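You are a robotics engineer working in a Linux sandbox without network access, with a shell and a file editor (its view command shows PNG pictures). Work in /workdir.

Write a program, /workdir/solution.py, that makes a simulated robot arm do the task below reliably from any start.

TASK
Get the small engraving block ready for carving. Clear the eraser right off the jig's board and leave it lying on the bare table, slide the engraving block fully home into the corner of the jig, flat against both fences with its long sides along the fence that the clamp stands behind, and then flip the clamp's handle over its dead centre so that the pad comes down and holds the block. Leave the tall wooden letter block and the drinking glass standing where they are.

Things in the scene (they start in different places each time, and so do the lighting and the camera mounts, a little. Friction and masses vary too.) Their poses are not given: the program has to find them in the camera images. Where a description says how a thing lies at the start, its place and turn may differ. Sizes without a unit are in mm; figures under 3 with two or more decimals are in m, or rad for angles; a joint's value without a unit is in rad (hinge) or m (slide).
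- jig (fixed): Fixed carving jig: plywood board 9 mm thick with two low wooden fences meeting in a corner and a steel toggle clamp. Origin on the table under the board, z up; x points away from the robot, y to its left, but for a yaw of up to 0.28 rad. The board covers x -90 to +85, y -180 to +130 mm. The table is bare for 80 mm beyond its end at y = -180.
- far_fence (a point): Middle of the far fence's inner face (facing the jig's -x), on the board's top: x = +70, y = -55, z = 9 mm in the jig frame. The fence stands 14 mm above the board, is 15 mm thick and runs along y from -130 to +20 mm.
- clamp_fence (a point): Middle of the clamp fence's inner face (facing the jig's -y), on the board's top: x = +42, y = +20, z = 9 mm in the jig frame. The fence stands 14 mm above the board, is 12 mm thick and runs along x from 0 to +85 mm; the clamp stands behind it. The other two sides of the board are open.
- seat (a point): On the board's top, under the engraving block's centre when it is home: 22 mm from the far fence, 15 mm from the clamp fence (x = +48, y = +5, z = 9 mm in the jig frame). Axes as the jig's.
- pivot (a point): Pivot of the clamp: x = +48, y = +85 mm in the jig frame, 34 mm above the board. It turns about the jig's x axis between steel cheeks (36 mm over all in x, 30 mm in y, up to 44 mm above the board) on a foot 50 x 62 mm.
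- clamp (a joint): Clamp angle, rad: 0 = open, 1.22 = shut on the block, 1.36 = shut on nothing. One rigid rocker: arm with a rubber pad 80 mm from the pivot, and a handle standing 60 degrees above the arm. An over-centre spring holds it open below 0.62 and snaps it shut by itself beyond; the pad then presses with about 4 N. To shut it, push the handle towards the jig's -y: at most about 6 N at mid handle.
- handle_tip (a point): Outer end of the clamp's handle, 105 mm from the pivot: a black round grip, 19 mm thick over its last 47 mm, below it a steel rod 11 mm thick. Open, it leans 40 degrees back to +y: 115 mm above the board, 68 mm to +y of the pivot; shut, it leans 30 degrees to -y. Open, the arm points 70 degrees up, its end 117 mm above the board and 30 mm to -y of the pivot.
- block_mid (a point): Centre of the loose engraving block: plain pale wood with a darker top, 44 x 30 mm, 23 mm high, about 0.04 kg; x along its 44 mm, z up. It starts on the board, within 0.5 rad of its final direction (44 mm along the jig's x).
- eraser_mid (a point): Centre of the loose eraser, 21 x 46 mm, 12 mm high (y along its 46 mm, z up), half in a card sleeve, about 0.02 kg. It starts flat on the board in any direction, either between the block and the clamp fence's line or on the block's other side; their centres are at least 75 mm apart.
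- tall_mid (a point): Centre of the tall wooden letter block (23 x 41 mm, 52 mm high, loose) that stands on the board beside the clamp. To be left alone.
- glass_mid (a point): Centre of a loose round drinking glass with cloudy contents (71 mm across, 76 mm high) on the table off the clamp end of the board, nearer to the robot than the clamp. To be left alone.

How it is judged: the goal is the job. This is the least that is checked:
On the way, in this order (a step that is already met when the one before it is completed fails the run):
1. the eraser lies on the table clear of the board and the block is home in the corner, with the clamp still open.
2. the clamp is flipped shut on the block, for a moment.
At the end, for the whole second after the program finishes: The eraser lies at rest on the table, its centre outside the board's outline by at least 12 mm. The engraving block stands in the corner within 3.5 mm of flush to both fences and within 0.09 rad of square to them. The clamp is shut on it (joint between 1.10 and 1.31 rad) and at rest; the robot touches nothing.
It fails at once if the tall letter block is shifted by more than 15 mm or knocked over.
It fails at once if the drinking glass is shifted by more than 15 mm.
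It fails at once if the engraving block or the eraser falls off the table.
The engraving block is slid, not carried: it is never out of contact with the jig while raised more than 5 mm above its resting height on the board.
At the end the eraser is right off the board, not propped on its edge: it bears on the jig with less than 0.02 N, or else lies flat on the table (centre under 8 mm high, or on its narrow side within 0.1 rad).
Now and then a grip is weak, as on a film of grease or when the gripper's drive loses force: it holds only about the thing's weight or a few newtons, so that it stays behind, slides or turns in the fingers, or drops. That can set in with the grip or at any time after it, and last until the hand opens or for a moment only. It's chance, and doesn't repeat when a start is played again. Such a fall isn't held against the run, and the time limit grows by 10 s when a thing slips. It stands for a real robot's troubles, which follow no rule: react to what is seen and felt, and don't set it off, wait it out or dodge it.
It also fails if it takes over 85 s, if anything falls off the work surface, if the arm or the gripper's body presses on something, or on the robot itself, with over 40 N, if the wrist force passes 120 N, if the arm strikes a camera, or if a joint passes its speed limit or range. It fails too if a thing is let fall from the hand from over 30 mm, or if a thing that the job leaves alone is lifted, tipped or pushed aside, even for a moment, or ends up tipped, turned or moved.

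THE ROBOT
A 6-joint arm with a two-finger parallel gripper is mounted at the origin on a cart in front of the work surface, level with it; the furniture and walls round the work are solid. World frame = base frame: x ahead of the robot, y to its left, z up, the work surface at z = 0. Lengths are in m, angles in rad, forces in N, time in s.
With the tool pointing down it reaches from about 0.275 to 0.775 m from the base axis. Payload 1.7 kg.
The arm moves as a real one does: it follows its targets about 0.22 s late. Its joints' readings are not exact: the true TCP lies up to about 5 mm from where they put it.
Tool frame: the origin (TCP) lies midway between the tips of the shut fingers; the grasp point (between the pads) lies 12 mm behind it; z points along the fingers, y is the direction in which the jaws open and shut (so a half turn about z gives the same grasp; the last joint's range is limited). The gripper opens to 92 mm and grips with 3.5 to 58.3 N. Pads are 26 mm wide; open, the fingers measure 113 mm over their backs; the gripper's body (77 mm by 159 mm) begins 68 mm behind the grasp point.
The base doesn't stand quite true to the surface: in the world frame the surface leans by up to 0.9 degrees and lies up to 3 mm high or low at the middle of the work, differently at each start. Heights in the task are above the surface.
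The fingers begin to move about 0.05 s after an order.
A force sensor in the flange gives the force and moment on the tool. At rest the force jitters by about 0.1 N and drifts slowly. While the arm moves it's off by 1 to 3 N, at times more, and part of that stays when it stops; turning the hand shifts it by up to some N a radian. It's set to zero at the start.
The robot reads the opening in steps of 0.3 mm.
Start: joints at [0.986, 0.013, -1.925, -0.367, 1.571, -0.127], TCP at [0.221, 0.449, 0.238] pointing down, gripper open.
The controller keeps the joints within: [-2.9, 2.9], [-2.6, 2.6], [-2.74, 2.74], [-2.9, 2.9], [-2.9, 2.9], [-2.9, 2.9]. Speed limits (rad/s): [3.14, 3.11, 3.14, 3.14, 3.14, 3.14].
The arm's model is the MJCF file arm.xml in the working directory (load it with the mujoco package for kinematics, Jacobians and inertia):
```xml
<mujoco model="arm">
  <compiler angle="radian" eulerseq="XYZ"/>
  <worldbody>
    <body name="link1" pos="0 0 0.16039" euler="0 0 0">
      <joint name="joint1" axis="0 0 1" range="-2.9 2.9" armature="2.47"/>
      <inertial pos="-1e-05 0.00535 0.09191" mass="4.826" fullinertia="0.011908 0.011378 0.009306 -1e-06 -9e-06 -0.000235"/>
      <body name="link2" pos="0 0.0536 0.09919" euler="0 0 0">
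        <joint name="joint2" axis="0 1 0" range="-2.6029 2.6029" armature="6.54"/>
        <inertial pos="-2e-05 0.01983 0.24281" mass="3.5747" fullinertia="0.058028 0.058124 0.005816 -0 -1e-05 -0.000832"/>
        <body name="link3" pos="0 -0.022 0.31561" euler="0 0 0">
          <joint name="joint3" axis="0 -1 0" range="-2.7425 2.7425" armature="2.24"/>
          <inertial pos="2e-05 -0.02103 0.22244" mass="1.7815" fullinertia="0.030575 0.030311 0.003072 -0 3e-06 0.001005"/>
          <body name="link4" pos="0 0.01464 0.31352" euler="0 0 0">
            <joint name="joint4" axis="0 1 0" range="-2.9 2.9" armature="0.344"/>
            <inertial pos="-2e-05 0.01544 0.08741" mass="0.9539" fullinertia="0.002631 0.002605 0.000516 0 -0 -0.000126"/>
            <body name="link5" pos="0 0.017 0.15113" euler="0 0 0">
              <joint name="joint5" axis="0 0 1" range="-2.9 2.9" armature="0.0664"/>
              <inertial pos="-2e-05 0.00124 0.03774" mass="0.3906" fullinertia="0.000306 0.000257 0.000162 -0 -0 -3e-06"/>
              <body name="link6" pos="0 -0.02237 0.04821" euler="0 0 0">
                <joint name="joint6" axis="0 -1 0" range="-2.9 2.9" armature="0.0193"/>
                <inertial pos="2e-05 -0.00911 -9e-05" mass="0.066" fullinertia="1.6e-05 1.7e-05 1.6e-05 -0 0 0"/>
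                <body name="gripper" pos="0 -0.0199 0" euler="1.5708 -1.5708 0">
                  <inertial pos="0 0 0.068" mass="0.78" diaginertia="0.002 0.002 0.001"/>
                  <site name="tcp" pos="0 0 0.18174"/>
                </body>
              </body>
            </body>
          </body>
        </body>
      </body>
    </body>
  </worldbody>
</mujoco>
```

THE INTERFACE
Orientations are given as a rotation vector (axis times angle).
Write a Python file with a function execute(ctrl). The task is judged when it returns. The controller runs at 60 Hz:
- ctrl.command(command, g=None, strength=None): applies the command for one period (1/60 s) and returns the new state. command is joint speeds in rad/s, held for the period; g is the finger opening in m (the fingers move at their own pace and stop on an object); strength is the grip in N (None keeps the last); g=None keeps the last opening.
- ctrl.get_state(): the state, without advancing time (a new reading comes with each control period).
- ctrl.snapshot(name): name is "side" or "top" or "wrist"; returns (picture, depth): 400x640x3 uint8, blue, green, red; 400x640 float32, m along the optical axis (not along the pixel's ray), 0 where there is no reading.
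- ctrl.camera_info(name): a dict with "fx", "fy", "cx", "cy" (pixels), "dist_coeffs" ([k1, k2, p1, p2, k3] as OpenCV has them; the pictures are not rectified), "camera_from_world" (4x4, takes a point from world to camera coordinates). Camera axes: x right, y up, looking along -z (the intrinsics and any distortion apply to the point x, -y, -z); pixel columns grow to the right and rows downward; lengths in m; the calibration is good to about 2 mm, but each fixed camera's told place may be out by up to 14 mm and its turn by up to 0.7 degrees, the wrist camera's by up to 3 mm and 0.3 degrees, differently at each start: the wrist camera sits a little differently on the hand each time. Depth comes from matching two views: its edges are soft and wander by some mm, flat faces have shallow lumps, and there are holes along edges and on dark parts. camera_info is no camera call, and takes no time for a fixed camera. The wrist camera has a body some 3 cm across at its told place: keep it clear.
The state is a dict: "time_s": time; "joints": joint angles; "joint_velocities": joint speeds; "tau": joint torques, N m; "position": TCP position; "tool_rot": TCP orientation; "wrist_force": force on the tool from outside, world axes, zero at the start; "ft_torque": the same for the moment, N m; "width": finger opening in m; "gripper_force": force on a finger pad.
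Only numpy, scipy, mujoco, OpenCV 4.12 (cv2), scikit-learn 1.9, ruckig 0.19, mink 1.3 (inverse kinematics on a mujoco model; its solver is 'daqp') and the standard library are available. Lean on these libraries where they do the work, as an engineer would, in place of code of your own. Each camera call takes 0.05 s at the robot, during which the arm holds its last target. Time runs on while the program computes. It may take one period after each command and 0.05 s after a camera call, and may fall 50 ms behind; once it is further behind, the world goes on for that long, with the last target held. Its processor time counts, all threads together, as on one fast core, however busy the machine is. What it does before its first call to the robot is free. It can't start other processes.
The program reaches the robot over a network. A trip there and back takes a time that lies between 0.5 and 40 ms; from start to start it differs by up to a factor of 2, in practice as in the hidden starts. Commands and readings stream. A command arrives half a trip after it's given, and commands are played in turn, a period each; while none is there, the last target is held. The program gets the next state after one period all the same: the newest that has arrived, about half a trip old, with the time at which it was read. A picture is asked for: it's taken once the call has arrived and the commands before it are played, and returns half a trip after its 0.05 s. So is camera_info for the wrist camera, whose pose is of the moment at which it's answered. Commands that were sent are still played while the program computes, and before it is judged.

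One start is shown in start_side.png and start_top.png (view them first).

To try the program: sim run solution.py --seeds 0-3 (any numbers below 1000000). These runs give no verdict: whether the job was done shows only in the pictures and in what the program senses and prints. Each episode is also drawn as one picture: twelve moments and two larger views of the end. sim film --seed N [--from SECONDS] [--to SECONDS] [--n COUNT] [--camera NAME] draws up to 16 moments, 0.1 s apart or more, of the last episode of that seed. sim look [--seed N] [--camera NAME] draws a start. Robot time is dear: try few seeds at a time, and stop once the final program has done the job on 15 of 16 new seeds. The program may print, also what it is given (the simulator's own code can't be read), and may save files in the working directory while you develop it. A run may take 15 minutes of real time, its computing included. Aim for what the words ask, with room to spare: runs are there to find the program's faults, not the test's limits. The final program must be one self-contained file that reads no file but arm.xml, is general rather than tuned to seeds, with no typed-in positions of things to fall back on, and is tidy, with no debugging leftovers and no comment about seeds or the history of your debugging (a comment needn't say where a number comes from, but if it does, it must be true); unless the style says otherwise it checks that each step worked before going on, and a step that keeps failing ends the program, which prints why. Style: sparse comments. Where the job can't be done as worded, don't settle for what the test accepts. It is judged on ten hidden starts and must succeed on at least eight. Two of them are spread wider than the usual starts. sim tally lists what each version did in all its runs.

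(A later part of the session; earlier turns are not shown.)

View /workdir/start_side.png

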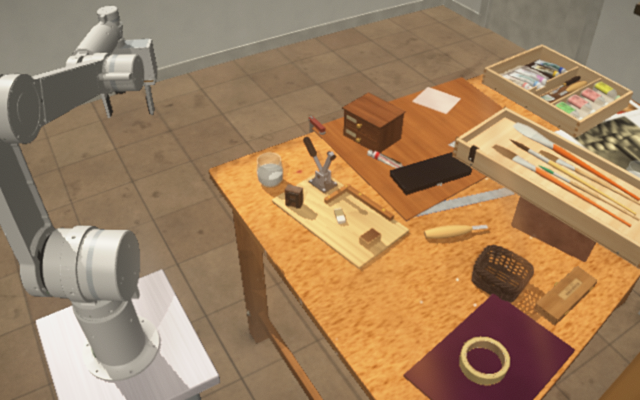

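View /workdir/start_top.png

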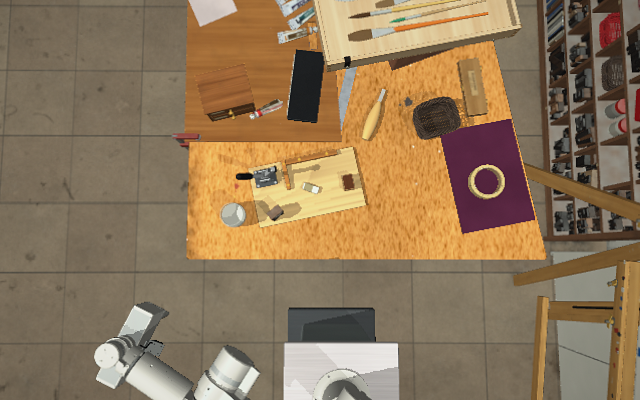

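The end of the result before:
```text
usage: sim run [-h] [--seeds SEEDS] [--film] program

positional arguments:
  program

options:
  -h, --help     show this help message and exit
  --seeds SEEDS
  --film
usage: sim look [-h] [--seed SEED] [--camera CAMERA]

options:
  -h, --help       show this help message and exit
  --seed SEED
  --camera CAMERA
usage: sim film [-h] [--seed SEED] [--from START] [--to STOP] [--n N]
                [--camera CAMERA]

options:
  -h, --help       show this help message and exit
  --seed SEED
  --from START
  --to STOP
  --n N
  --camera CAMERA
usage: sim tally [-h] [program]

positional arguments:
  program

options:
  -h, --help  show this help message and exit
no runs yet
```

```bash
cd /workdir; for s in 1 2 3 4 5 6; do sim look --seed $s; done; sim look --seed 1 --camera wrist; ls pics
```

```text
picture: /workdir/pics/look_1.png
picture: /workdir/pics/look_2.png
picture: /workdir/pics/look_3.png
picture: /workdir/pics/look_4.png
picture: /workdir/pics/look_5.png
picture: /workdir/pics/look_6.png
picture: /workdir/pics/look_7.png
look_1.png
look_2.png
look_3.png
look_4.png
look_5.png
look_6.png
look_7.png
```

```bash
cd /workdir; python -c "
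import cv2,numpy as np
ims=[cv2.imread(f'pics/look_{i}.png') for i in range(1,8)]
print([i.shape for i in ims])
"
```

View /workdir/pics/look_1.png

View /workdir/pics/look_7.png

```text
[(400, 640, 3), (400, 640, 3), (400, 640, 3), (400, 640, 3), (400, 640, 3), (400, 640, 3), (400, 640, 3)]
```

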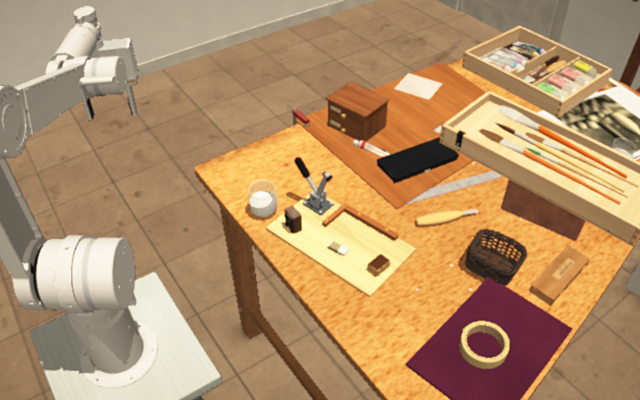

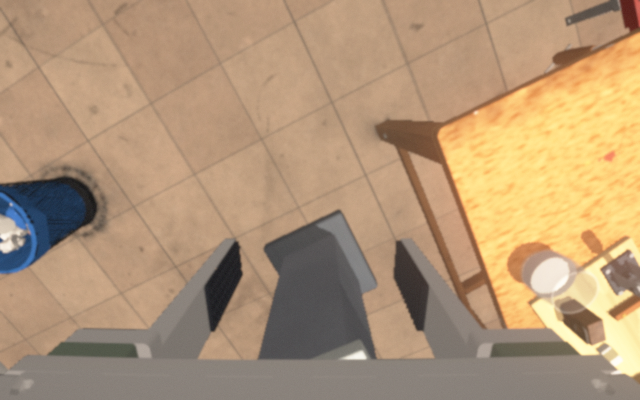

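```bash
cd /workdir; mkdir -p data dev; cat > dev/probe0.py <<'E'
import numpy as np, pickle, time
def execute(ctrl):
    out={}
    s=ctrl.get_state(); print(s)
    for n in ("top","side","wrist"):
        out[n]=(ctrl.snapshot(n),ctrl.camera_info(n)); print(n,out[n][1])
    out['s']=s
    pickle.dump(out,open('/workdir/data/p0.pkl','wb'))
E
sim run dev/probe0.py --seeds 1; ls data pics
```

```text
seed 1: ran (1.47 s)
  peaks (forces smoothed over 0.04 s; joint_speed as a share of its limit): {'wrist_N': 0.03, 'joint_speed': 0.0}
  printed:
    {'time_s': 0.0, 'joints': array([ 0.9862111 ,  0.01330562, -1.92600315, -0.36722108,  1.57080942,
           -0.12678657]), 'joint_velocities': array([-0.00079833,  0.00026827, -0.00234048, -0.00126954,  0.00239371,
            0.00142155]), 'tau': array([-1.60758140e-01, -1.72121075e+01,  1.55527353e+01, -3.18275699e+00,
            1.11869554e-03,  8.71978516e-03]), 'position': array([0.22082474, 0.44830327, 0.2379561 ]), 'tool_rot': array([ 2.66710959e+00,  1.65916310e+00, -1.85230237e-03]), 'wrist_force': array([0., 0., 0.]), 'ft_torque': array([0.01316571, 0.00877663, 0.00496098]), 'gripper_force': 0.0, 'width': 0.09204}
    top {'fx': 495.45959921946564, 'fy': 495.45959921946564, 'cx': 308.300718597256, 'cy': 199.75640194710675, 'dist_coeffs': array([0.0261051, 0.       , 0.       , 0.       , 0.       ]), 'camera_from_world': array([[-1.89499571e-02, -9.99820204e-01,  6.76954378e-04,
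             1.03002952e-01],
           [ 9.96711817e-01, -1.88376837e-02,  7.88079650e-02,
            -5.25901226e-01],
           [-7.87810434e-02,  2.16813598e-03,  9.96889586e-01,
            -1.36055534e+00],
           [ 0.00000000e+00,  0.00000000e+00,  0.00000000e+00,
             1.00000000e+00]])}
    side {'fx': 574.0898861103334, 'fy': 574.0898861103334, 'cx': 319.37739001710986, 'cy': 197.20454054611363, 'dist_coeffs': array([-0.15865411,  0.        ,  0.        ,  0.        ,  0.        ]), 'camera_from_world': array([[ 0.81835638, -0.57438912, -0.01923454, -0.40955167],
           [ 0.40954207,  0.55935815,  0.72068978, -0.31064331],
           [-0.40319737, -0.59765843,  0.69299082, -1.11955404],
           [ 0.        ,  0.        ,  0.        ,  1.        ]])}
    wrist {'fx': 296.08173173437956, 'fy': 296.08173173437956, 'cx': 322.15031583410257, 'cy': 202.9563506738468, 'dist_coeffs': array([-0.03131784,  0.        ,  0.        ,  0.        ,  0.        ]), 'camera_from_world': array([[ 8.96592897e-01, -4.42855690e-01,  1.20081290e-04,
             2.47528797e-04],
           [ 4.23583389e-01,  8.57495566e-01, -2.92024770e-01,
            -4.39694418e-01],
           [ 1.29221862e-01,  2.61878199e-01,  9.56410748e-01,
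            -5.52323920e-01],
           [ 0.00000000e+00,  0.00000000e+00,  0.00000000e+00,
             1.00000000e+00]])}
1 run
data:
p0.pkl

pics:
look_1.png
look_2.png
look_3.png
look_4.png
look_5.png
look_6.png
look_7.png
```

```bash
cd /workdir; cat > dev/v0.py <<'E'
import pickle,numpy as np,cv2
from scipy.spatial.transform import Rotation as R
d=pickle.load(open('data/p0.pkl','rb'))
s=d['s'];T=np.eye(4);T[:3,:3]=R.from_rotvec(s['tool_rot']).as_matrix();T[:3,3]=s['position']
np.set_printoptions(precision=4,suppress=True)
print(T)
print('cam in tool\n',np.linalg.inv(T)@np.linalg.inv(d['wrist'][1]['camera_from_world']))
def cloud(dep,ci):
    v,u=np.mgrid[:400,:640]
    K=np.array([[ci['fx'],0,ci['cx']],[0,ci['fy'],ci['cy']],[0,0,1]])
    n=cv2.undistortPoints(np.stack([u,v],-1).reshape(-1,1,2).astype(np.float32),K,ci['dist_coeffs']).reshape(400,640,2)
    P=np.dstack([n[...,0]*dep,-n[...,1]*dep,-dep])
    W=np.linalg.inv(ci['camera_from_world'])
    return P@W[:3,:3].T+W[:3,3]
rows=[]
for n in ('top','side','wrist'):
    (im,dep),ci=d[n]
    print(n,np.linalg.inv(ci['camera_from_world'])[:3,3])
    P=cloud(dep,ci)
    h=cv2.applyColorMap(np.clip((P[...,2]+.02)/.08*255,0,255).astype(np.uint8),cv2.COLORMAP_TURBO);h[dep==0]=0
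    rows.append(np.hstack([im,h]))
    if n=='wrist':
        Pt=(P-T[:3,3])@T[:3,:3]
        m=(dep>0)&(dep<0.25)
        print(m.sum(), dep[dep>0].min(), Pt[m].min(0),Pt[m].max(0))
cv2.imwrite('data/v.png',np.vstack(rows))
E
python dev/v0.py
```

View /workdir/data/v.png

```text
[[ 0.442   0.897  -0.0007  0.2208]
 [ 0.897  -0.442  -0.0011  0.4483]
 [-0.0013 -0.0002 -1.      0.238 ]
 [ 0.      0.      0.      1.    ]]
cam in tool
 [[-0.001   0.9568  0.2908  0.0819]
 [ 1.      0.001   0.      0.0003]
 [-0.0003  0.2908 -0.9568 -0.162 ]
 [ 0.      0.      0.      1.    ]]
top [0.4189 0.096  1.3977]
side [ 0.011  -0.7306  0.9918]
wrist [0.2574 0.5218 0.3998]
42014 0.06205995 [-0.1144 -0.2486 -0.1152] [0.0231 0.1883 0.0577]
```

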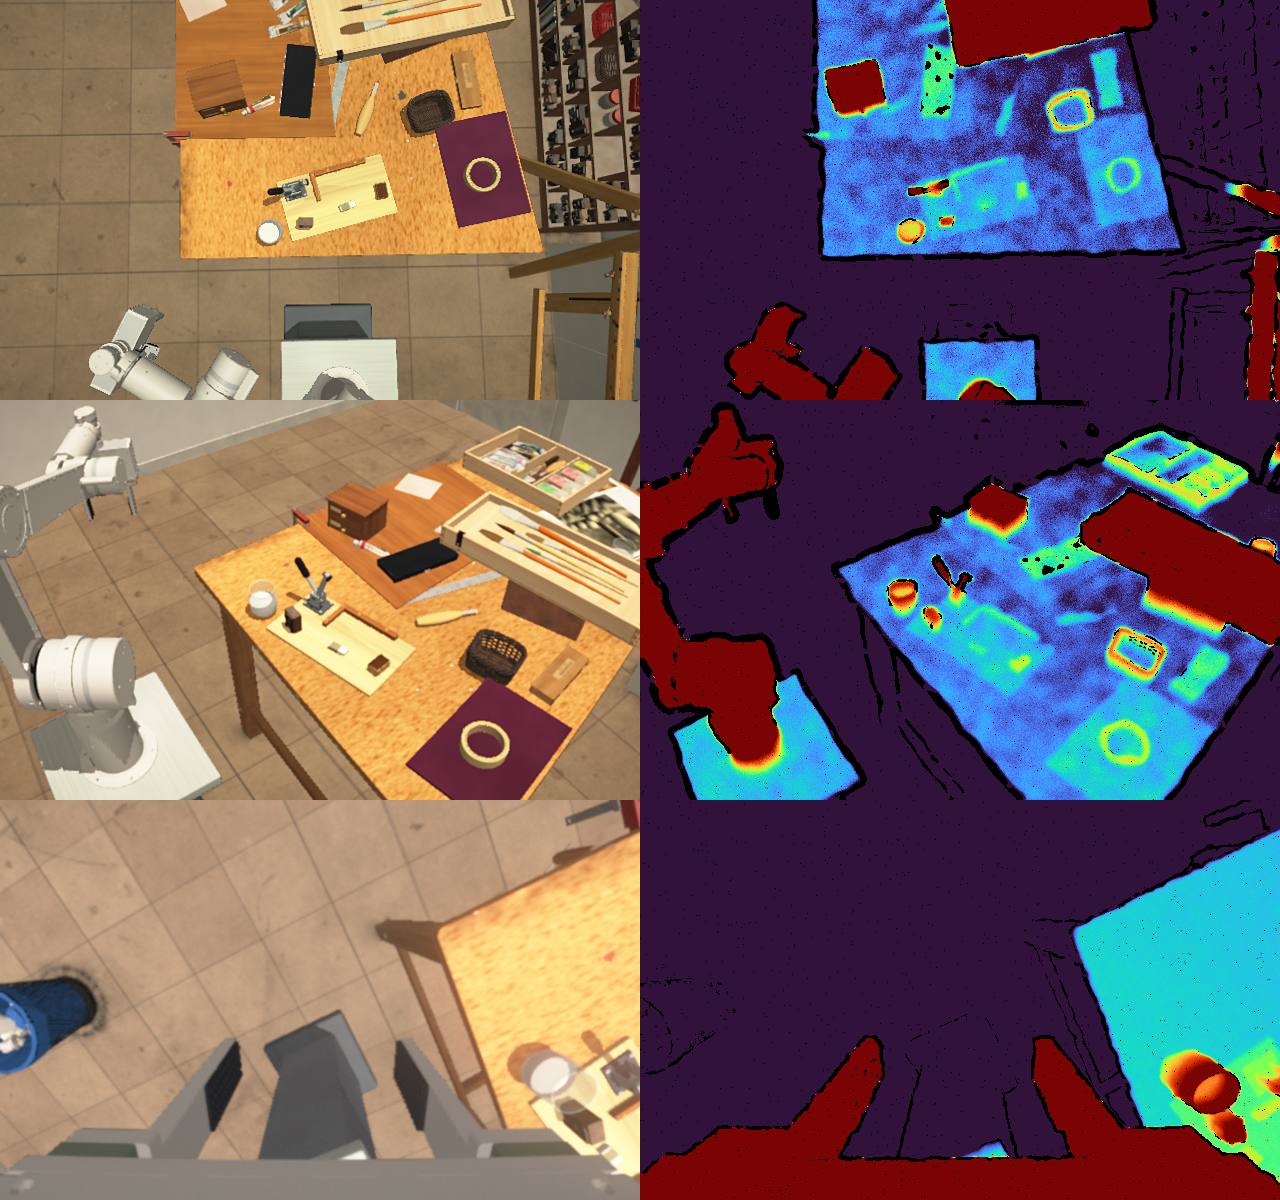

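```bash
cd /workdir; rm pics/*; for s in $(seq 0 23); do sim look --seed $s --camera top; done > /tmp/l.txt; python - <<'E'
import cv2,numpy as np
fs=[l.split()[-1] for l in open('/tmp/l.txt')]
ims=[cv2.resize(cv2.imread(f)[110:280,190:450],None,fx=1.5,fy=1.5,interpolation=cv2.INTER_CUBIC) for f in fs]
cv2.imwrite('data/v.png',np.vstack([np.hstack(ims[i:i+4]) for i in range(0,24,4)]))
E
cat > dev/v1.py <<'E'
exec(open('dev/v0.py').read().split('rows=[]')[0])
(im,dep),ci=d['wrist'];P=cloud(dep,ci);Pt=(P-T[:3,3])@T[:3,:3]*1000
m=(dep>0)&(dep<0.2)&(cv2.morphologyEx(dep,cv2.MORPH_GRADIENT,np.ones((3,3)))<0.008)
p=Pt[m]
for z in range(5,-100,-5):
    q=p[(p[:,2]<z)&(p[:,2]>=z-5)&(p[:,1]>0)]
    if len(q):print(z,len(q),np.percentile(q[:,0],[1,50,99]),np.percentile(q[:,1],[1,50,99]))
cv2.imwrite('data/v2.png',cv2.resize(im[220:,:],None,fx=2.5,fy=2.5,interpolation=cv2.INTER_CUBIC))
E
python dev/v1.py
```

View /workdir/data/v.png

View /workdir/data/v2.png

```text
[[ 0.442   0.897  -0.0007  0.2208]
 [ 0.897  -0.442  -0.0011  0.4483]
 [-0.0013 -0.0002 -1.      0.238 ]
 [ 0.      0.      0.      1.    ]]
cam in tool
 [[-0.001   0.9568  0.2908  0.0819]
 [ 1.      0.001   0.      0.0003]
 [-0.0003  0.2908 -0.9568 -0.162 ]
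 [ 0.      0.      0.      1.    ]]
-5 68 [-8.8785 11.2168 12.1518] [42.9731 45.6593 50.3107]
-10 129 [-8.3083  8.9096 12.2045] [42.721  43.5041 50.5265]
-15 147 [-8.3555  7.5915 12.0188] [42.7556 43.4684 50.1882]
-20 138 [-8.4301  7.2737 12.2072] [42.8415 43.3813 50.8573]
-25 170 [-7.8362 10.1939 12.2585] [42.7433 43.5647 50.9743]
-30 197 [-8.0732  9.225  12.2656] [42.6417 43.5642 51.5367]
-35 209 [-8.6865  7.502  12.214 ] [42.6362 43.4622 51.6706]
-40 262 [-9.3905  7.2486 12.535 ] [42.8825 43.5918 51.5267]
-45 309 [-10.1557   8.4919  12.3931] [42.953  43.9409 52.0766]
-50 579 [-10.8018   3.1621  12.2055] [43.0976 45.9768 52.4277]
-55 300 [-10.5521   6.6994  12.2676] [45.8975 46.5794 52.7137]
-60 382 [-10.8141   6.7847  12.1876] [45.6137 46.4862 52.9682]
-65 419 [-10.1743   5.0082  12.186 ] [45.4236 46.322  53.2813]
-70 431 [-5.8292  8.5369 12.3568] [45.6628 46.5063 53.3648]
-75 388 [-1.8433  9.8562 12.3324] [45.8062 46.7138 53.1132]
-80 248 [ 1.8217  9.9663 15.4651] [45.7246 46.6596 51.1527]
-85 734 [ 8.4456 17.2659 18.5668] [45.5934 53.3808 71.1809]
-90 1182 [12.5929 17.3874 18.6362] [46.065  56.0206 71.4036]
-95 607 [15.9842 17.9147 20.1667] [42.9407 59.2425 71.4894]
```

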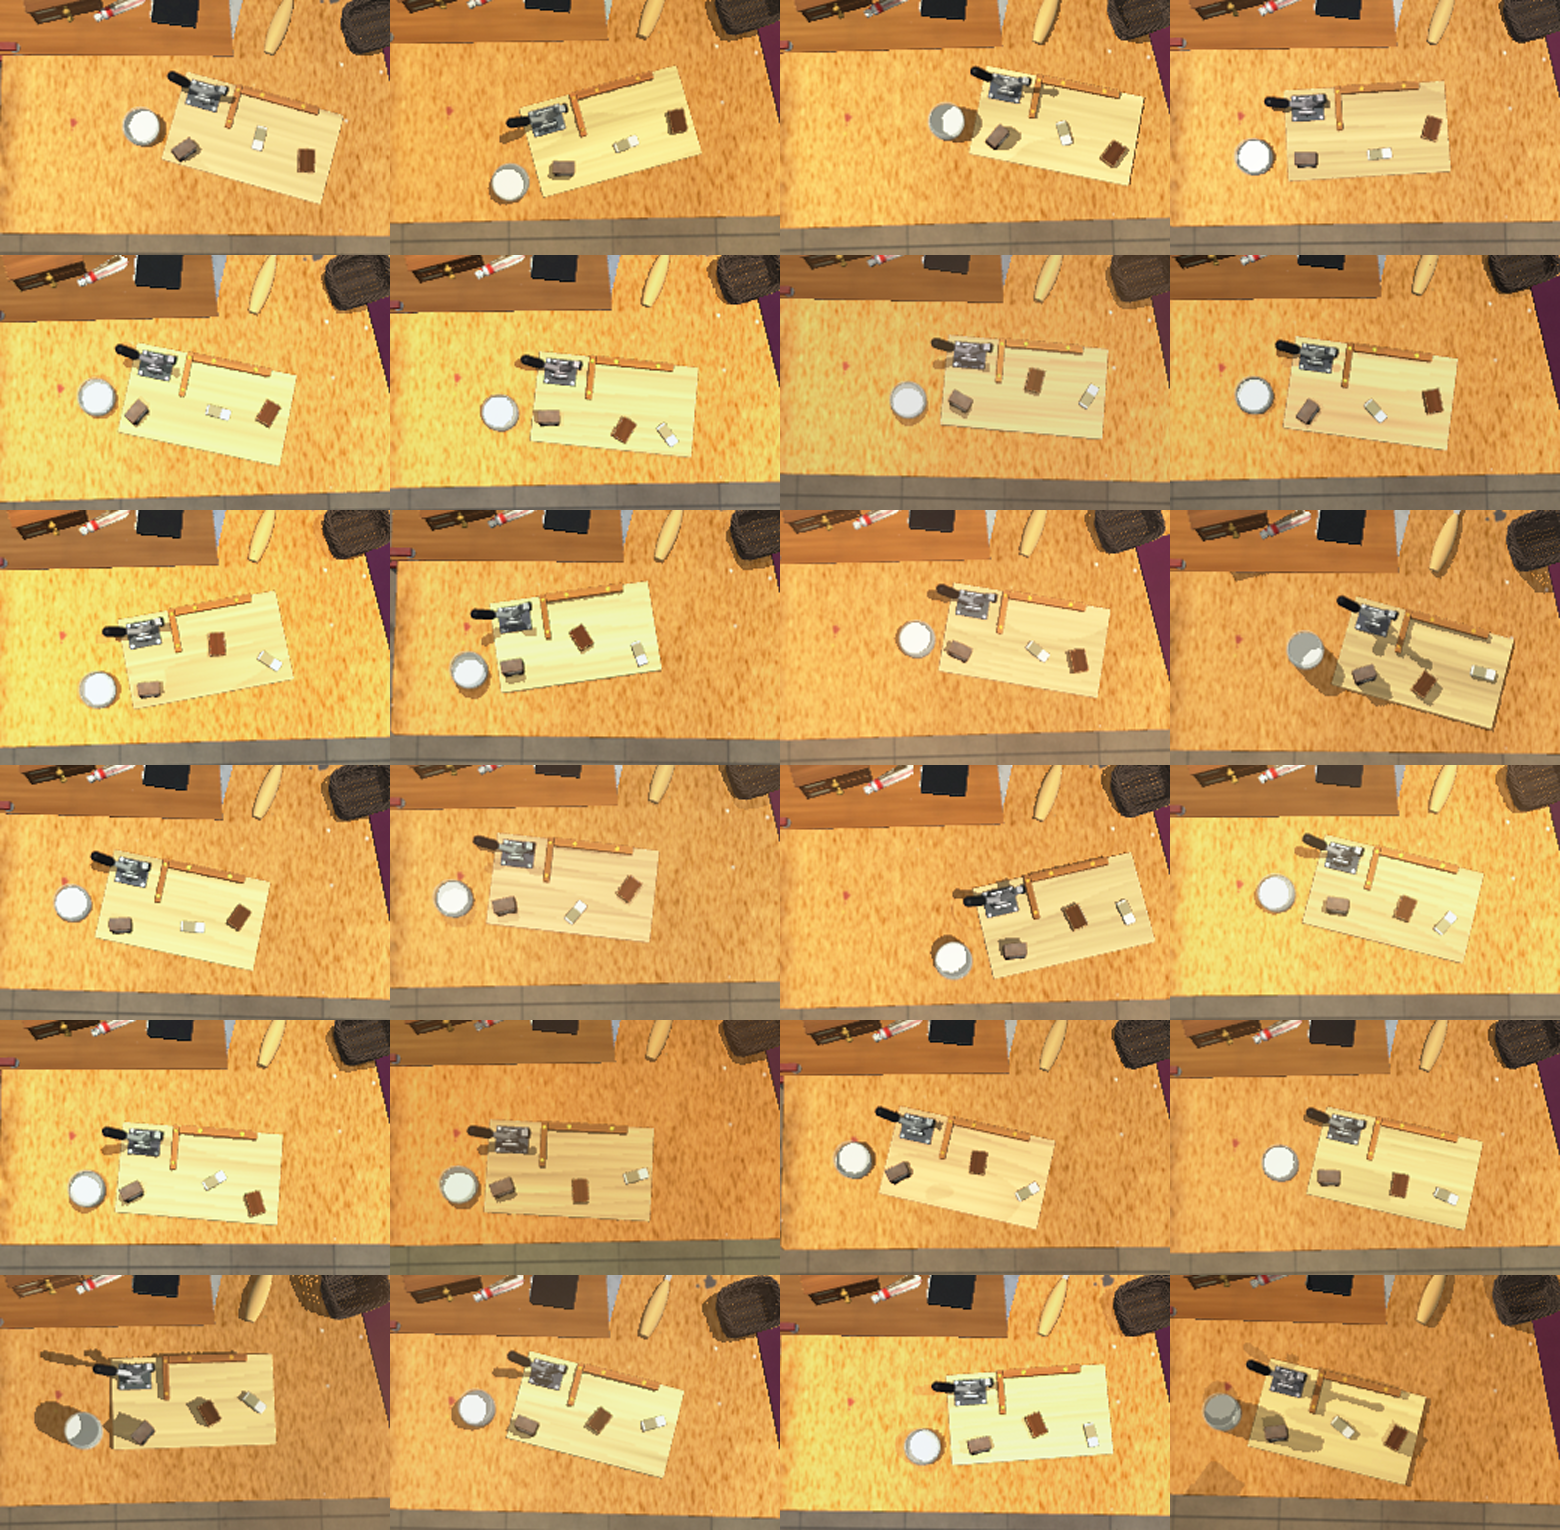

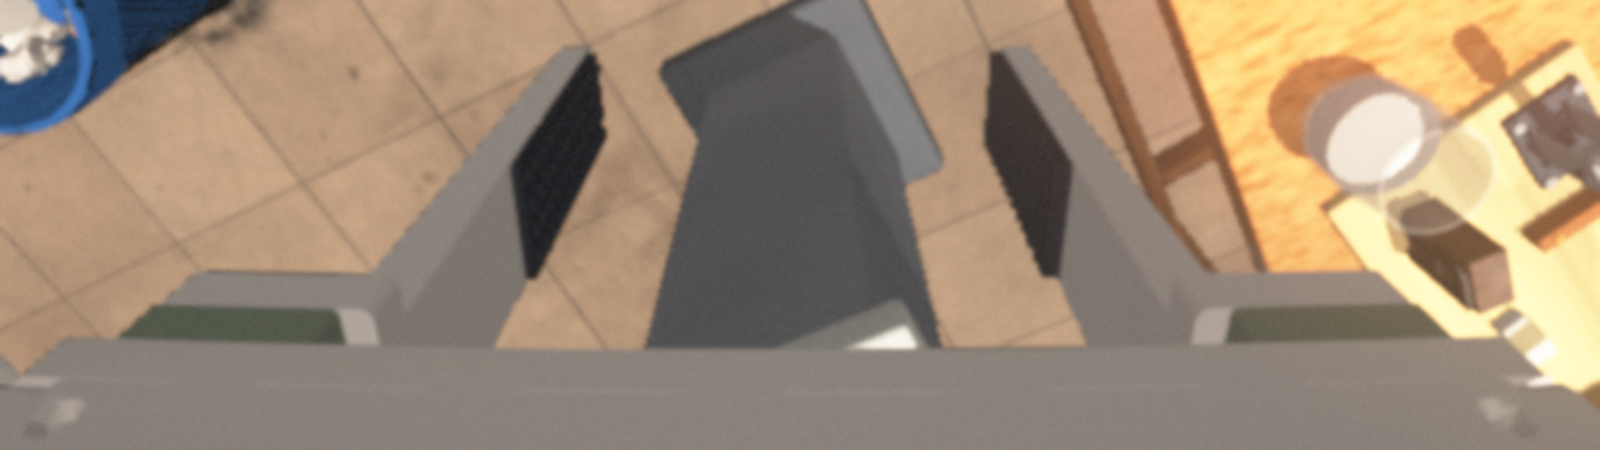

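```bash
cd /workdir; cat > dev/probe1.py <<'E'
import numpy as np, pickle, time, mujoco, mink, glob
from ruckig import Ruckig, InputParameter, Trajectory
from scipy.spatial.transform import Rotation as Rot
DT=1/60
class Arm:
    def __init__(s,ctrl):
        s.c=ctrl; s.m=mujoco.MjModel.from_xml_path('arm.xml'); s.cfg=mink.Configuration(s.m)
        s.task=mink.FrameTask('tcp','site',1.0,1.0)
        s.st=ctrl.get_state(); s.q=s.st['joints'].copy(); s.cfg.update(s.q)
        T=s.cfg.get_transform_frame_to_world('tcp','site').as_matrix()
        s.pose=np.r_[T[:3,3],np.arctan2(T[1,0],T[0,0])]; s.log=[]
    def step(s,pose,g=None):
        Rm=Rot.from_euler('ZX',[pose[3],np.pi]).as_matrix()
        s.task.set_target(mink.SE3.from_rotation_and_translation(mink.SO3.from_matrix(Rm),pose[:3]))
        for _ in range(2):
            s.cfg.integrate_inplace(mink.solve_ik(s.cfg,[s.task],1.0,'daqp',damping=1e-9),1.0)
        q=s.cfg.q.copy(); s.st=s.c.command((q-s.q)/DT,g=g); s.q=q; s.pose=np.array(pose)
        s.log.append(np.r_[s.st['time_s'],pose,s.st['position'],s.st['wrist_force'],s.st['width'],q,s.st['joints']])
    def move(s,goal,v=0.35,g=None,stop=None):
        a=s.pose.copy(); d=np.array(goal)-a; L=max(np.linalg.norm(d[:3]),abs(d[3])*0.2,1e-6)
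        i=InputParameter(1); i.target_position=[L]; i.max_velocity=[v]; i.max_acceleration=[1.0]; i.max_jerk=[8.]
        tr=Trajectory(1); Ruckig(1).calculate(i,tr)
        for t in np.arange(DT,tr.duration+DT,DT):
            s.step(a+d*tr.at_time(min(t,tr.duration))[0][0]/L,g)
            if stop and stop(): return True
    def wait(s,t,g=None):
        for _ in range(int(t*60)): s.step(s.pose,g)
def execute(ctrl):
    out={}
    a=Arm(ctrl)
    def snap(k,n='wrist'): out[k]=(ctrl.snapshot(n),ctrl.camera_info(n),ctrl.get_state())
    snap('top','top'); snap('side','side'); snap('w0')
    t0=time.process_time()
    a.move([0.42,0.07,0.23,0.0]); print('cpu/step',(time.process_time()-t0)/len(a.log)); a.wait(0.6); snap('w1')
    a.move([0.42,0.03,0.175,0.0]); a.wait(0.6); snap('w2'); snap('w2b')
    a.move([0.46,0.07,0.175,-1.57]); a.wait(0.6); snap('w3')
    a.move([0.42,-0.19,0.175,-1.57],g=0.0);a.move([0.42,-0.19,0.025,-1.57]); a.wait(0.6); snap('w4')
    f0=a.st['wrist_force'].copy()
    a.move([0.42,-0.19,-0.012,-1.57],v=0.015,stop=lambda:a.st['wrist_force'][2]-f0[2]>4)
    a.wait(0.8); snap('w5'); a.move([0.42,-0.19,0.05,-1.57]);a.wait(0.4)
    out['log']=np.array(a.log)
    pickle.dump(out,open('/workdir/data/p1_%02d.pkl'%len(glob.glob('/workdir/data/p1_*')),'wb'))
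E
sim run dev/probe1.py --seeds 1;sim run dev/probe1.py --seeds 20; ls data pics | tail -30
```

```text
seed 1: ran (13.75 s, 0.05 s of it while the program computed)
  peaks (forces smoothed over 0.04 s; joint_speed as a share of its limit): {'wrist_N': 102.24, 'joint_speed': 0.58}
  printed:
    cpu/step 0.002291775735294118
seed 1 drawn, picture: /workdir/pics/film_2_1.png
1 run
seed 20: ran (13.67 s)
  peaks (forces smoothed over 0.04 s; joint_speed as a share of its limit): {'wrist_N': 96.96, 'joint_speed': 0.58}
  printed:
    cpu/step 0.0027428581666666656
seed 20 drawn, picture: /workdir/pics/film_3_20.png
1 run
v.png
v2.png

pics:
film_2_1.png
film_3_20.png
look_10.png
look_11.png
look_12.png
look_13.png
look_14.png
look_15.png
look_16.png
look_17.png
look_18.png
look_19.png
look_20.png
look_21.png
look_22.png
look_23.png
look_24.png
look_25.png
look_26.png
look_27.png
look_28.png
look_29.png
look_30.png
look_31.png
look_8.png
look_9.png
```

```bash
cd /workdir; cat > dev/v2.py <<'E'
import pickle,numpy as np,cv2
np.set_printoptions(precision=2,suppress=True,linewidth=200)
for k in (0,1):
    d=pickle.load(open(f'data/p1_{k:02d}.pkl','rb'));L=d['log']
    i=np.argmax(L[:,10]>4+L[-200,10]) 
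    i=np.where(L[:,10]>8)[0][0]
    for r in L[i-10:i+30:1]: print('%.3f'%r[0],r[1:4]*1000,r[5:8]*1000,r[8:11])
    print('joint err',(L[-1,18:24]-L[-1,12:18])*1000)
    if k==0:
        for r in L[::12]: print('%.3f'%r[0],r[1:4]*1000,r[5:8]*1000,r[8:11],r[11]*1000)
E
python dev/v2.py
cat > dev/v3.py <<'E'
import pickle,numpy as np,cv2,sys
from scipy.spatial.transform import Rotation as R
np.set_printoptions(precision=4,suppress=True)
def cloud(dep,ci):
    v,u=np.mgrid[:400,:640]
    K=np.array([[ci['fx'],0,ci['cx']],[0,ci['fy'],ci['cy']],[0,0,1]])
    n=cv2.undistortPoints(np.stack([u,v],-1).reshape(-1,1,2).astype(np.float32),K,ci['dist_coeffs']).reshape(400,640,2)
    P=np.dstack([n[...,0]*dep,-n[...,1]*dep,-dep])
    W=np.linalg.inv(ci['camera_from_world'])
    return P@W[:3,:3].T+W[:3,3]
if __name__=='__main__':
  rows=[]
  for k in (0,1):
    d=pickle.load(open(f'data/p1_{k:02d}.pkl','rb'))
    for n in ('w0','w1','w2','w3','w4','w5'):
        (im,dep),ci,s=d[n]
        T=np.eye(4);T[:3,:3]=R.from_rotvec(s['tool_rot']).as_matrix();T[:3,3]=s['position']
        P=cloud(dep,ci)
        print(k,n,(np.linalg.inv(T)@np.linalg.inv(ci['camera_from_world']))[:3,3],s['position'],np.median(P[150:230,280:360,2]))
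        h=cv2.applyColorMap(np.clip((P[...,2]+.01)/.05*255,0,255).astype(np.uint8),cv2.COLORMAP_TURBO);h[dep==0]=0
        if n in('w2','w3'):rows.append(np.hstack([im,h]))
  cv2.imwrite('data/v.png',np.vstack(rows))
E
python dev/v3.py
```

View /workdir/data/v.png

```text
10.375 [ 420.   -190.      1.15] [ 420.34 -190.22    4.69] [-7.86  7.1   0.43]
10.392 [ 420.  -190.     0.9] [ 420.34 -190.21    4.44] [-8.1   6.95  0.25]
10.408 [ 420.   -190.      0.65] [ 420.35 -190.24    4.2 ] [-8.    7.05  0.56]
10.425 [ 420.  -190.     0.4] [ 420.34 -190.21    3.93] [-8.05  7.15  0.73]
10.442 [ 420.   -190.      0.15] [ 420.34 -190.22    3.69] [-7.83  6.98  1.09]
10.458 [ 420.  -190.    -0.1] [ 420.37 -190.21    3.46] [-7.99  7.26  0.59]
10.475 [ 420.   -190.     -0.35] [ 420.36 -190.24    3.22] [-7.79  7.06  0.33]
10.492 [ 420.  -190.    -0.6] [ 420.35 -190.24    2.96] [-7.91  7.06  0.36]
10.508 [ 420.   -190.     -0.85] [ 420.34 -190.21    2.69] [-7.43  7.06  0.57]
10.525 [ 420.  -190.    -1.1] [ 420.35 -190.24    2.44] [-8.36  7.    0.43]
10.542 [ 420.   -190.     -1.35] [ 420.41 -190.26    2.27] [-14.31  10.74  12.38]
10.558 [ 420.   -190.     -1.35] [ 420.46 -190.31    2.19] [-27.31  18.05  30.63]
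10.575 [ 420.   -190.     -1.35] [ 420.51 -190.34    2.13] [-38.32  24.95  42.41]
10.592 [ 420.   -190.     -1.35] [ 420.56 -190.37    2.12] [-44.94  29.41  51.32]
10.608 [ 420.   -190.     -1.35] [ 420.56 -190.36    2.1 ] [-46.71  30.71  56.05]
10.625 [ 420.   -190.     -1.35] [ 420.55 -190.34    2.08] [-47.2   30.75  56.45]
10.642 [ 420.   -190.     -1.35] [ 420.55 -190.38    2.08] [-47.55  30.68  56.76]
10.658 [ 420.   -190.     -1.35] [ 420.55 -190.39    2.08] [-48.64  31.71  58.93]
10.675 [ 420.   -190.     -1.35] [ 420.56 -190.39    2.08] [-50.22  32.24  61.07]
10.692 [ 420.   -190.     -1.35] [ 420.56 -190.38    2.04] [-52.69  33.72  64.72]
10.708 [ 420.   -190.     -1.35] [ 420.57 -190.35    2.03] [-54.54  35.38  68.11]
10.725 [ 420.   -190.     -1.35] [ 420.56 -190.38    2.03] [-56.19  35.95  70.19]
10.742 [ 420.   -190.     -1.35] [ 420.59 -190.39    2.03] [-56.7   36.59  72.01]
10.758 [ 420.   -190.     -1.35] [ 420.58 -190.37    2.02] [-57.91  36.88  72.62]
10.775 [ 420.   -190.     -1.35] [ 420.59 -190.4     2.03] [-58.05  37.07  73.43]
10.792 [ 420.   -190.     -1.35] [ 420.57 -190.4     2.01] [-58.6   37.4   74.81]
10.808 [ 420.   -190.     -1.35] [ 420.6  -190.37    2.02] [-59.61  37.76  75.47]
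10.825 [ 420.   -190.     -1.35] [ 420.58 -190.39    2.  ] [-60.14  38.24  76.16]
10.842 [ 420.   -190.     -1.35] [ 420.59 -190.4     2.01] [-60.3   38.25  76.88]
10.858 [ 420.   -190.     -1.35] [ 420.59 -190.4     2.03] [-60.22  38.88  77.4 ]
10.875 [ 420.   -190.     -1.35] [ 420.59 -190.41    2.02] [-60.72  39.09  77.67]
10.892 [ 420.   -190.     -1.35] [ 420.58 -190.39    2.  ] [-60.99  39.28  78.07]
10.908 [ 420.   -190.     -1.35] [ 420.58 -190.42    2.01] [-60.89  39.19  78.41]
10.925 [ 420.   -190.     -1.35] [ 420.59 -190.41    2.02] [-61.31  39.16  78.75]
10.942 [ 420.   -190.     -1.35] [ 420.58 -190.41    2.  ] [-61.52  39.43  79.23]
10.958 [ 420.   -190.     -1.35] [ 420.6  -190.38    2.01] [-61.33  39.86  79.24]
10.975 [ 420.   -190.     -1.35] [ 420.6  -190.41    2.01] [-61.59  39.47  79.73]
10.992 [ 420.   -190.     -1.35] [ 420.6  -190.39    2.01] [-61.47  39.49  79.22]
11.008 [ 420.   -190.     -1.35] [ 420.59 -190.41    2.  ] [-62.12  39.54  79.42]
11.025 [ 420.   -190.     -1.35] [ 420.59 -190.41    2.02] [-61.69  39.86  79.75]
joint err [-0.06  4.36  1.15 -3.12 -0.24 -0.02]
0.183 [220.83 448.3  237.96] [220.82 448.31 237.97] [0.1 0.1 0.1] 92.03999999999999
0.383 [226.66 437.21 237.72] [220.85 448.31 238.23] [-0.37  0.17 -0.6 ] 92.03999999999999
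0.583 [250.16 392.59 236.78] [228.22 435.17 238.49] [-0.31  2.68  0.39] 92.03999999999999
0.783 [282.64 330.9  235.49] [251.49 393.25 237.98] [-0.96  0.45 -1.16] 92.03999999999999
0.983 [315.24 268.97 234.18] [283.07 335.58 237.72] [-1.13 -0.76 -0.07] 92.03999999999999
1.183 [347.85 207.04 232.88] [315.68 274.4  236.6 ] [-4.3  -0.78 -0.76] 92.03999999999999
1.383 [380.45 145.11 231.58] [348.31 212.75 235.33] [-2.25  0.31  0.83] 92.03999999999999
1.583 [408.67  91.51 230.45] [378.77 150.84 233.73] [-5.28  0.66 -1.43] 92.03999999999999
1.783 [419.68  70.61 230.01] [404.56  99.69 232.24] [-6.06 -0.23  0.53] 92.03999999999999
1.983 [420.  70. 230.] [416.29  75.97 231.36] [-5.82 -0.38  0.32] 92.03999999999999
2.183 [420.  70. 230.] [419.22  71.42 230.82] [-5.93  0.2  -0.66] 92.03999999999999
2.383 [420.  70. 230.] [419.91  70.51 230.61] [-5.7  -0.01 -0.27] 92.03999999999999
2.633 [420.    68.75 228.29] [420.16  70.13 230.49] [-6.09  0.04 -0.15] 92.03999999999999
2.833 [420.    51.69 204.83] [422.37  67.19 229.54] [-5.65  0.52  0.89] 92.03999999999999
3.033 [420.    32.37 178.26] [421.85  51.58 206.74] [-4.93 -0.17  0.2 ] 92.03999999999999
3.233 [420.  30. 175.] [420.53  35.43 182.66] [-5.09 -0.17 -1.12] 92.03999999999999
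3.433 [420.  30. 175.] [420.79  30.88 177.27] [-5.95 -0.07  0.44] 92.03999999999999
3.633 [420.  30. 175.] [420.68  30.25 176.36] [-5.28  0.14 -0.01] 92.03999999999999
3.950 [420.02  30.02 175.  ] [420.37  30.01 175.61] [-5.58  0.04 -0.07] 92.03999999999999
4.150 [422.32  32.32 175.  ] [420.35  30.01 175.35] [-5.46 -0.1   0.31] 92.03999999999999
4.350 [429.48  39.48 175.  ] [421.34  30.62 173.45] [-6.43 -0.15  0.71] 92.03999999999999
4.550 [438.39  48.39 175.  ] [428.23  36.73 173.75] [-6.02  0.94  0.97] 92.03999999999999
4.750 [447.31  57.31 175.  ] [436.75  45.15 173.66] [-7.83  2.51  0.79] 92.03999999999999
4.950 [455.62  65.62 175.  ] [445.64  53.9  173.64] [-9.75  2.97 -0.34] 92.03999999999999
5.150 [459.69  69.69 175.  ] [453.62  61.74 173.55] [-8.58  5.42  0.67] 92.03999999999999
5.350 [460.  70. 175.] [457.84  65.98 173.41] [-8.56  5.88  0.04] 92.03999999999999
5.550 [460.  70. 175.] [459.21  67.74 174.07] [-8.03  6.7   0.15] 92.03999999999999
5.750 [460.  70. 175.] [459.99  69.28 175.12] [-8.33  7.24 -0.12] 92.03999999999999
6.008 [459.94  69.61 175.  ] [460.2   69.89 175.37] [-8.62  6.84 -0.11] 90.792
6.208 [456.73  48.76 175.  ] [460.27  69.54 175.36] [-8.75  7.71  0.37] 45.552
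6.408 [447.8   -9.28 175.  ] [457.24  46.82 174.39] [-7.66  8.79  0.82] 2.496
6.608 [437.16 -78.46 175.  ] [450.24  -6.91 175.16] [-8.61  7.81 -1.15] 0.312
6.808 [ 426.82 -145.64  175.  ] [440.76 -73.47 175.55] [-8.34  8.16 -1.97] 0.312
7.008 [ 420.82 -184.67  175.  ] [ 429.56 -136.97  176.15] [-9.19  6.52 -0.39] 0.312
7.208 [ 420.   -190.    174.95] [ 422.64 -176.07  175.69] [-8.8   6.43 -0.5 ] 0.312
7.408 [ 420.   -190.    159.76] [ 421.01 -187.25  175.06] [-8.53  6.71  0.34] 0.312
7.608 [ 420.   -190.    107.07] [ 423.46 -190.96  160.97] [-8.56  7.11  0.27] 0.312
7.808 [ 420.  -190.    48.5] [ 424.31 -191.8   112.18] [-8.85  7.75  1.88] 0.312
8.008 [ 420.   -190.     25.59] [ 422.38 -190.72   56.35] [-9.08  7.83  0.41] 0.312
8.208 [ 420. -190.   25.] [ 420.84 -189.81   30.35] [-8.33  7.74 -0.94] 0.312
8.408 [ 420. -190.   25.] [ 421.39 -190.51   27.56] [-8.3   7.14  0.44] 0.312
8.608 [ 420. -190.   25.] [ 420.89 -190.48   26.43] [-8.31  7.31  0.39] 0.312
8.858 [ 420.  -190.    23.9] [ 420.49 -190.31   25.65] [-8.51  6.94  0.32] 0.312
9.058 [ 420.  -190.    20.9] [ 420.43 -190.28   24.3 ] [-8.04  6.92  0.19] 0.312
9.258 [ 420.  -190.    17.9] [ 420.08 -190.07   21.16] [-8.05  7.26  0.73] 0.312
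9.458 [ 420.  -190.    14.9] [ 419.8  -189.89   18.03] [-8.05  7.09 -0.26] 0.312
9.658 [ 420.  -190.    11.9] [ 419.46 -189.69   14.83] [-8.4   6.73  0.77] 0.312
9.858 [ 420.  -190.     8.9] [ 419.99 -190.     12.2 ] [-8.33  7.04  0.53] 0.312
10.058 [ 420.  -190.     5.9] [ 420.23 -190.18    9.38] [-8.02  7.14  0.44] 0.312
10.258 [ 420.  -190.     2.9] [ 420.33 -190.21    6.44] [-7.74  7.08  0.48] 0.312
10.458 [ 420.  -190.    -0.1] [ 420.37 -190.21    3.46] [-7.99  7.26  0.59] 0.312
10.658 [ 420.   -190.     -1.35] [ 420.55 -190.39    2.08] [-48.64  31.71  58.93] 0.624
10.858 [ 420.   -190.     -1.35] [ 420.59 -190.4     2.03] [-60.22  38.88  77.4 ] 0.624
11.058 [ 420.   -190.     -1.35] [ 420.59 -190.4     2.01] [-62.1   39.72  79.8 ] 0.624
11.258 [ 420.   -190.     -1.35] [ 420.57 -190.37    1.98] [-62.23  40.    80.45] 0.624
11.517 [ 420.   -190.      0.77] [ 420.61 -190.42    2.03] [-62.25  39.78  80.55] 0.624
11.717 [ 420.   -190.     27.61] [ 419.86 -189.98    2.67] [-7.5   6.29 -0.05] 0.312
11.917 [ 420.   -190.     49.36] [ 421.22 -190.83   24.68] [-8.18  7.57  0.27] 0.312
12.117 [ 420. -190.   50.] [ 422.65 -191.74   46.07] [-7.81  7.31 -0.13] 0.312
12.317 [ 420. -190.   50.] [ 420.48 -190.35   48.58] [-8.07  6.91 -0.09] 0.312
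10.350 [ 420.   -190.      1.65] [ 420.35 -190.18    5.18] [  5.35 -10.95   0.55]
10.367 [ 420.  -190.     1.4] [ 420.36 -190.2     4.94] [  5.81 -11.27   0.7 ]
10.383 [ 420.   -190.      1.15] [ 420.35 -190.2     4.69] [  5.15 -11.06   0.87]
10.400 [ 420.  -190.     0.9] [ 420.34 -190.17    4.43] [  5.11 -10.65   0.84]
10.417 [ 420.   -190.      0.65] [ 420.36 -190.21    4.19] [  4.94 -10.57   1.11]
10.433 [ 420.  -190.     0.4] [ 420.36 -190.22    3.95] [  5.37 -10.64   0.69]
10.450 [ 420.   -190.      0.15] [ 420.38 -190.24    3.72] [  5.1  -10.61   0.78]
10.467 [ 420.  -190.    -0.1] [ 420.36 -190.2     3.44] [  5.13 -10.93   0.5 ]
10.483 [ 420.   -190.     -0.35] [ 420.35 -190.19    3.18] [  5.04 -10.49   0.48]
10.500 [ 420.  -190.    -0.6] [ 420.36 -190.23    2.96] [  4.87 -10.61   2.12]
10.517 [ 420.   -190.     -0.85] [ 420.43 -190.24    2.83] [-7.37 -3.55 20.3 ]
10.533 [ 420.   -190.     -0.85] [ 420.5  -190.31    2.77] [-16.97   1.6   32.17]
10.550 [ 420.   -190.     -0.85] [ 420.62 -190.39    2.76] [-14.19   1.25  30.07]
10.567 [ 420.   -190.     -0.85] [ 420.76 -190.46    2.78] [-18.27   3.76  33.95]
10.583 [ 420.   -190.     -0.85] [ 420.88 -190.53    2.78] [-16.27   2.72  34.48]
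10.600 [ 420.   -190.     -0.85] [ 420.9  -190.51    2.73] [-28.28   9.28  47.05]
10.617 [ 420.   -190.     -0.85] [ 420.9  -190.56    2.7 ] [-36.46  13.66  58.29]
10.633 [ 420.   -190.     -0.85] [ 420.92 -190.55    2.69] [-38.25  15.    62.55]
10.650 [ 420.   -190.     -0.85] [ 420.91 -190.54    2.69] [-38.06  14.59  62.04]
10.667 [ 420.   -190.     -0.85] [ 420.93 -190.55    2.7 ] [-37.24  14.17  60.62]
10.683 [ 420.   -190.     -0.85] [ 420.91 -190.54    2.67] [-37.31  14.26  61.59]
10.700 [ 420.   -190.     -0.85] [ 420.93 -190.56    2.69] [-39.14  15.17  63.53]
10.717 [ 420.   -190.     -0.85] [ 420.92 -190.53    2.66] [-40.88  16.24  66.63]
10.733 [ 420.   -190.     -0.85] [ 420.91 -190.53    2.65] [-42.07  16.82  68.68]
10.750 [ 420.   -190.     -0.85] [ 420.91 -190.56    2.66] [-43.28  17.69  69.96]
10.767 [ 420.   -190.     -0.85] [ 420.94 -190.56    2.67] [-43.79  17.78  70.89]
10.783 [ 420.   -190.     -0.85] [ 420.92 -190.56    2.66] [-43.91  18.    71.15]
10.800 [ 420.   -190.     -0.85] [ 420.91 -190.57    2.65] [-44.55  18.28  71.83]
10.817 [ 420.   -190.     -0.85] [ 420.93 -190.56    2.65] [-44.76  18.    72.11]
10.833 [ 420.   -190.     -0.85] [ 420.95 -190.57    2.66] [-45.38  18.52  72.89]
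10.850 [ 420.   -190.     -0.85] [ 420.97 -190.55    2.68] [-45.51  18.65  73.47]
10.867 [ 420.   -190.     -0.85] [ 420.94 -190.57    2.66] [-46.01  18.67  73.9 ]
10.883 [ 420.   -190.     -0.85] [ 420.93 -190.56    2.65] [-46.07  18.8   74.3 ]
10.900 [ 420.   -190.     -0.85] [ 420.93 -190.57    2.65] [-46.41  18.95  74.18]
10.917 [ 420.   -190.     -0.85] [ 420.93 -190.55    2.64] [-46.43  19.23  74.55]
10.933 [ 420.   -190.     -0.85] [ 420.94 -190.55    2.64] [-46.38  19.39  74.84]
10.950 [ 420.   -190.     -0.85] [ 420.95 -190.57    2.66] [-46.52  19.48  75.17]
10.967 [ 420.   -190.     -0.85] [ 420.92 -190.56    2.64] [-46.39  19.32  75.12]
10.983 [ 420.   -190.     -0.85] [ 420.93 -190.56    2.65] [-46.88  19.76  75.08]
11.000 [ 420.   -190.     -0.85] [ 420.95 -190.58    2.66] [-46.73  19.46  75.19]
joint err [ 0.    4.26  1.1  -3.07 -0.03  0.01]
0 w0 [ 0.0819  0.0003 -0.162 ] [0.2208 0.4483 0.238 ] -0.7410941273767162
0 w1 [ 0.0819  0.0003 -0.162 ] [0.4201 0.0703 0.2305] 0.0032013203457585127
0 w2 [ 0.0819  0.0003 -0.162 ] [0.4204 0.0301 0.1757] 0.0032817314244197593
0 w3 [ 0.0819  0.0003 -0.162 ] [0.4601 0.0698 0.1753] 0.011491535401293329
0 w4 [ 0.0819  0.0003 -0.162 ] [ 0.4206 -0.1904  0.0259] 0.0032287094549525996
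0 w5 [ 0.0819  0.0003 -0.162 ] [ 0.4206 -0.1904  0.002 ] 0.0034408254666978416
1 w0 [ 0.0819  0.0003 -0.162 ] [0.2208 0.4483 0.238 ] -0.7470503152969298
1 w1 [ 0.0819  0.0003 -0.162 ] [0.4201 0.0702 0.2305] 0.0025511349847699427
1 w2 [ 0.0819  0.0003 -0.162 ] [0.4204 0.0301 0.1757] 0.0030162015501969675
1 w3 [ 0.0819  0.0003 -0.162 ] [0.4601 0.0698 0.1753] 0.003673339443968915
1 w4 [ 0.0819  0.0003 -0.162 ] [ 0.4206 -0.1904  0.0259] 0.005230397505738879
1 w5 [ 0.0819  0.0003 -0.162 ] [ 0.4209 -0.1906  0.0026] 0.005391892928971034
```

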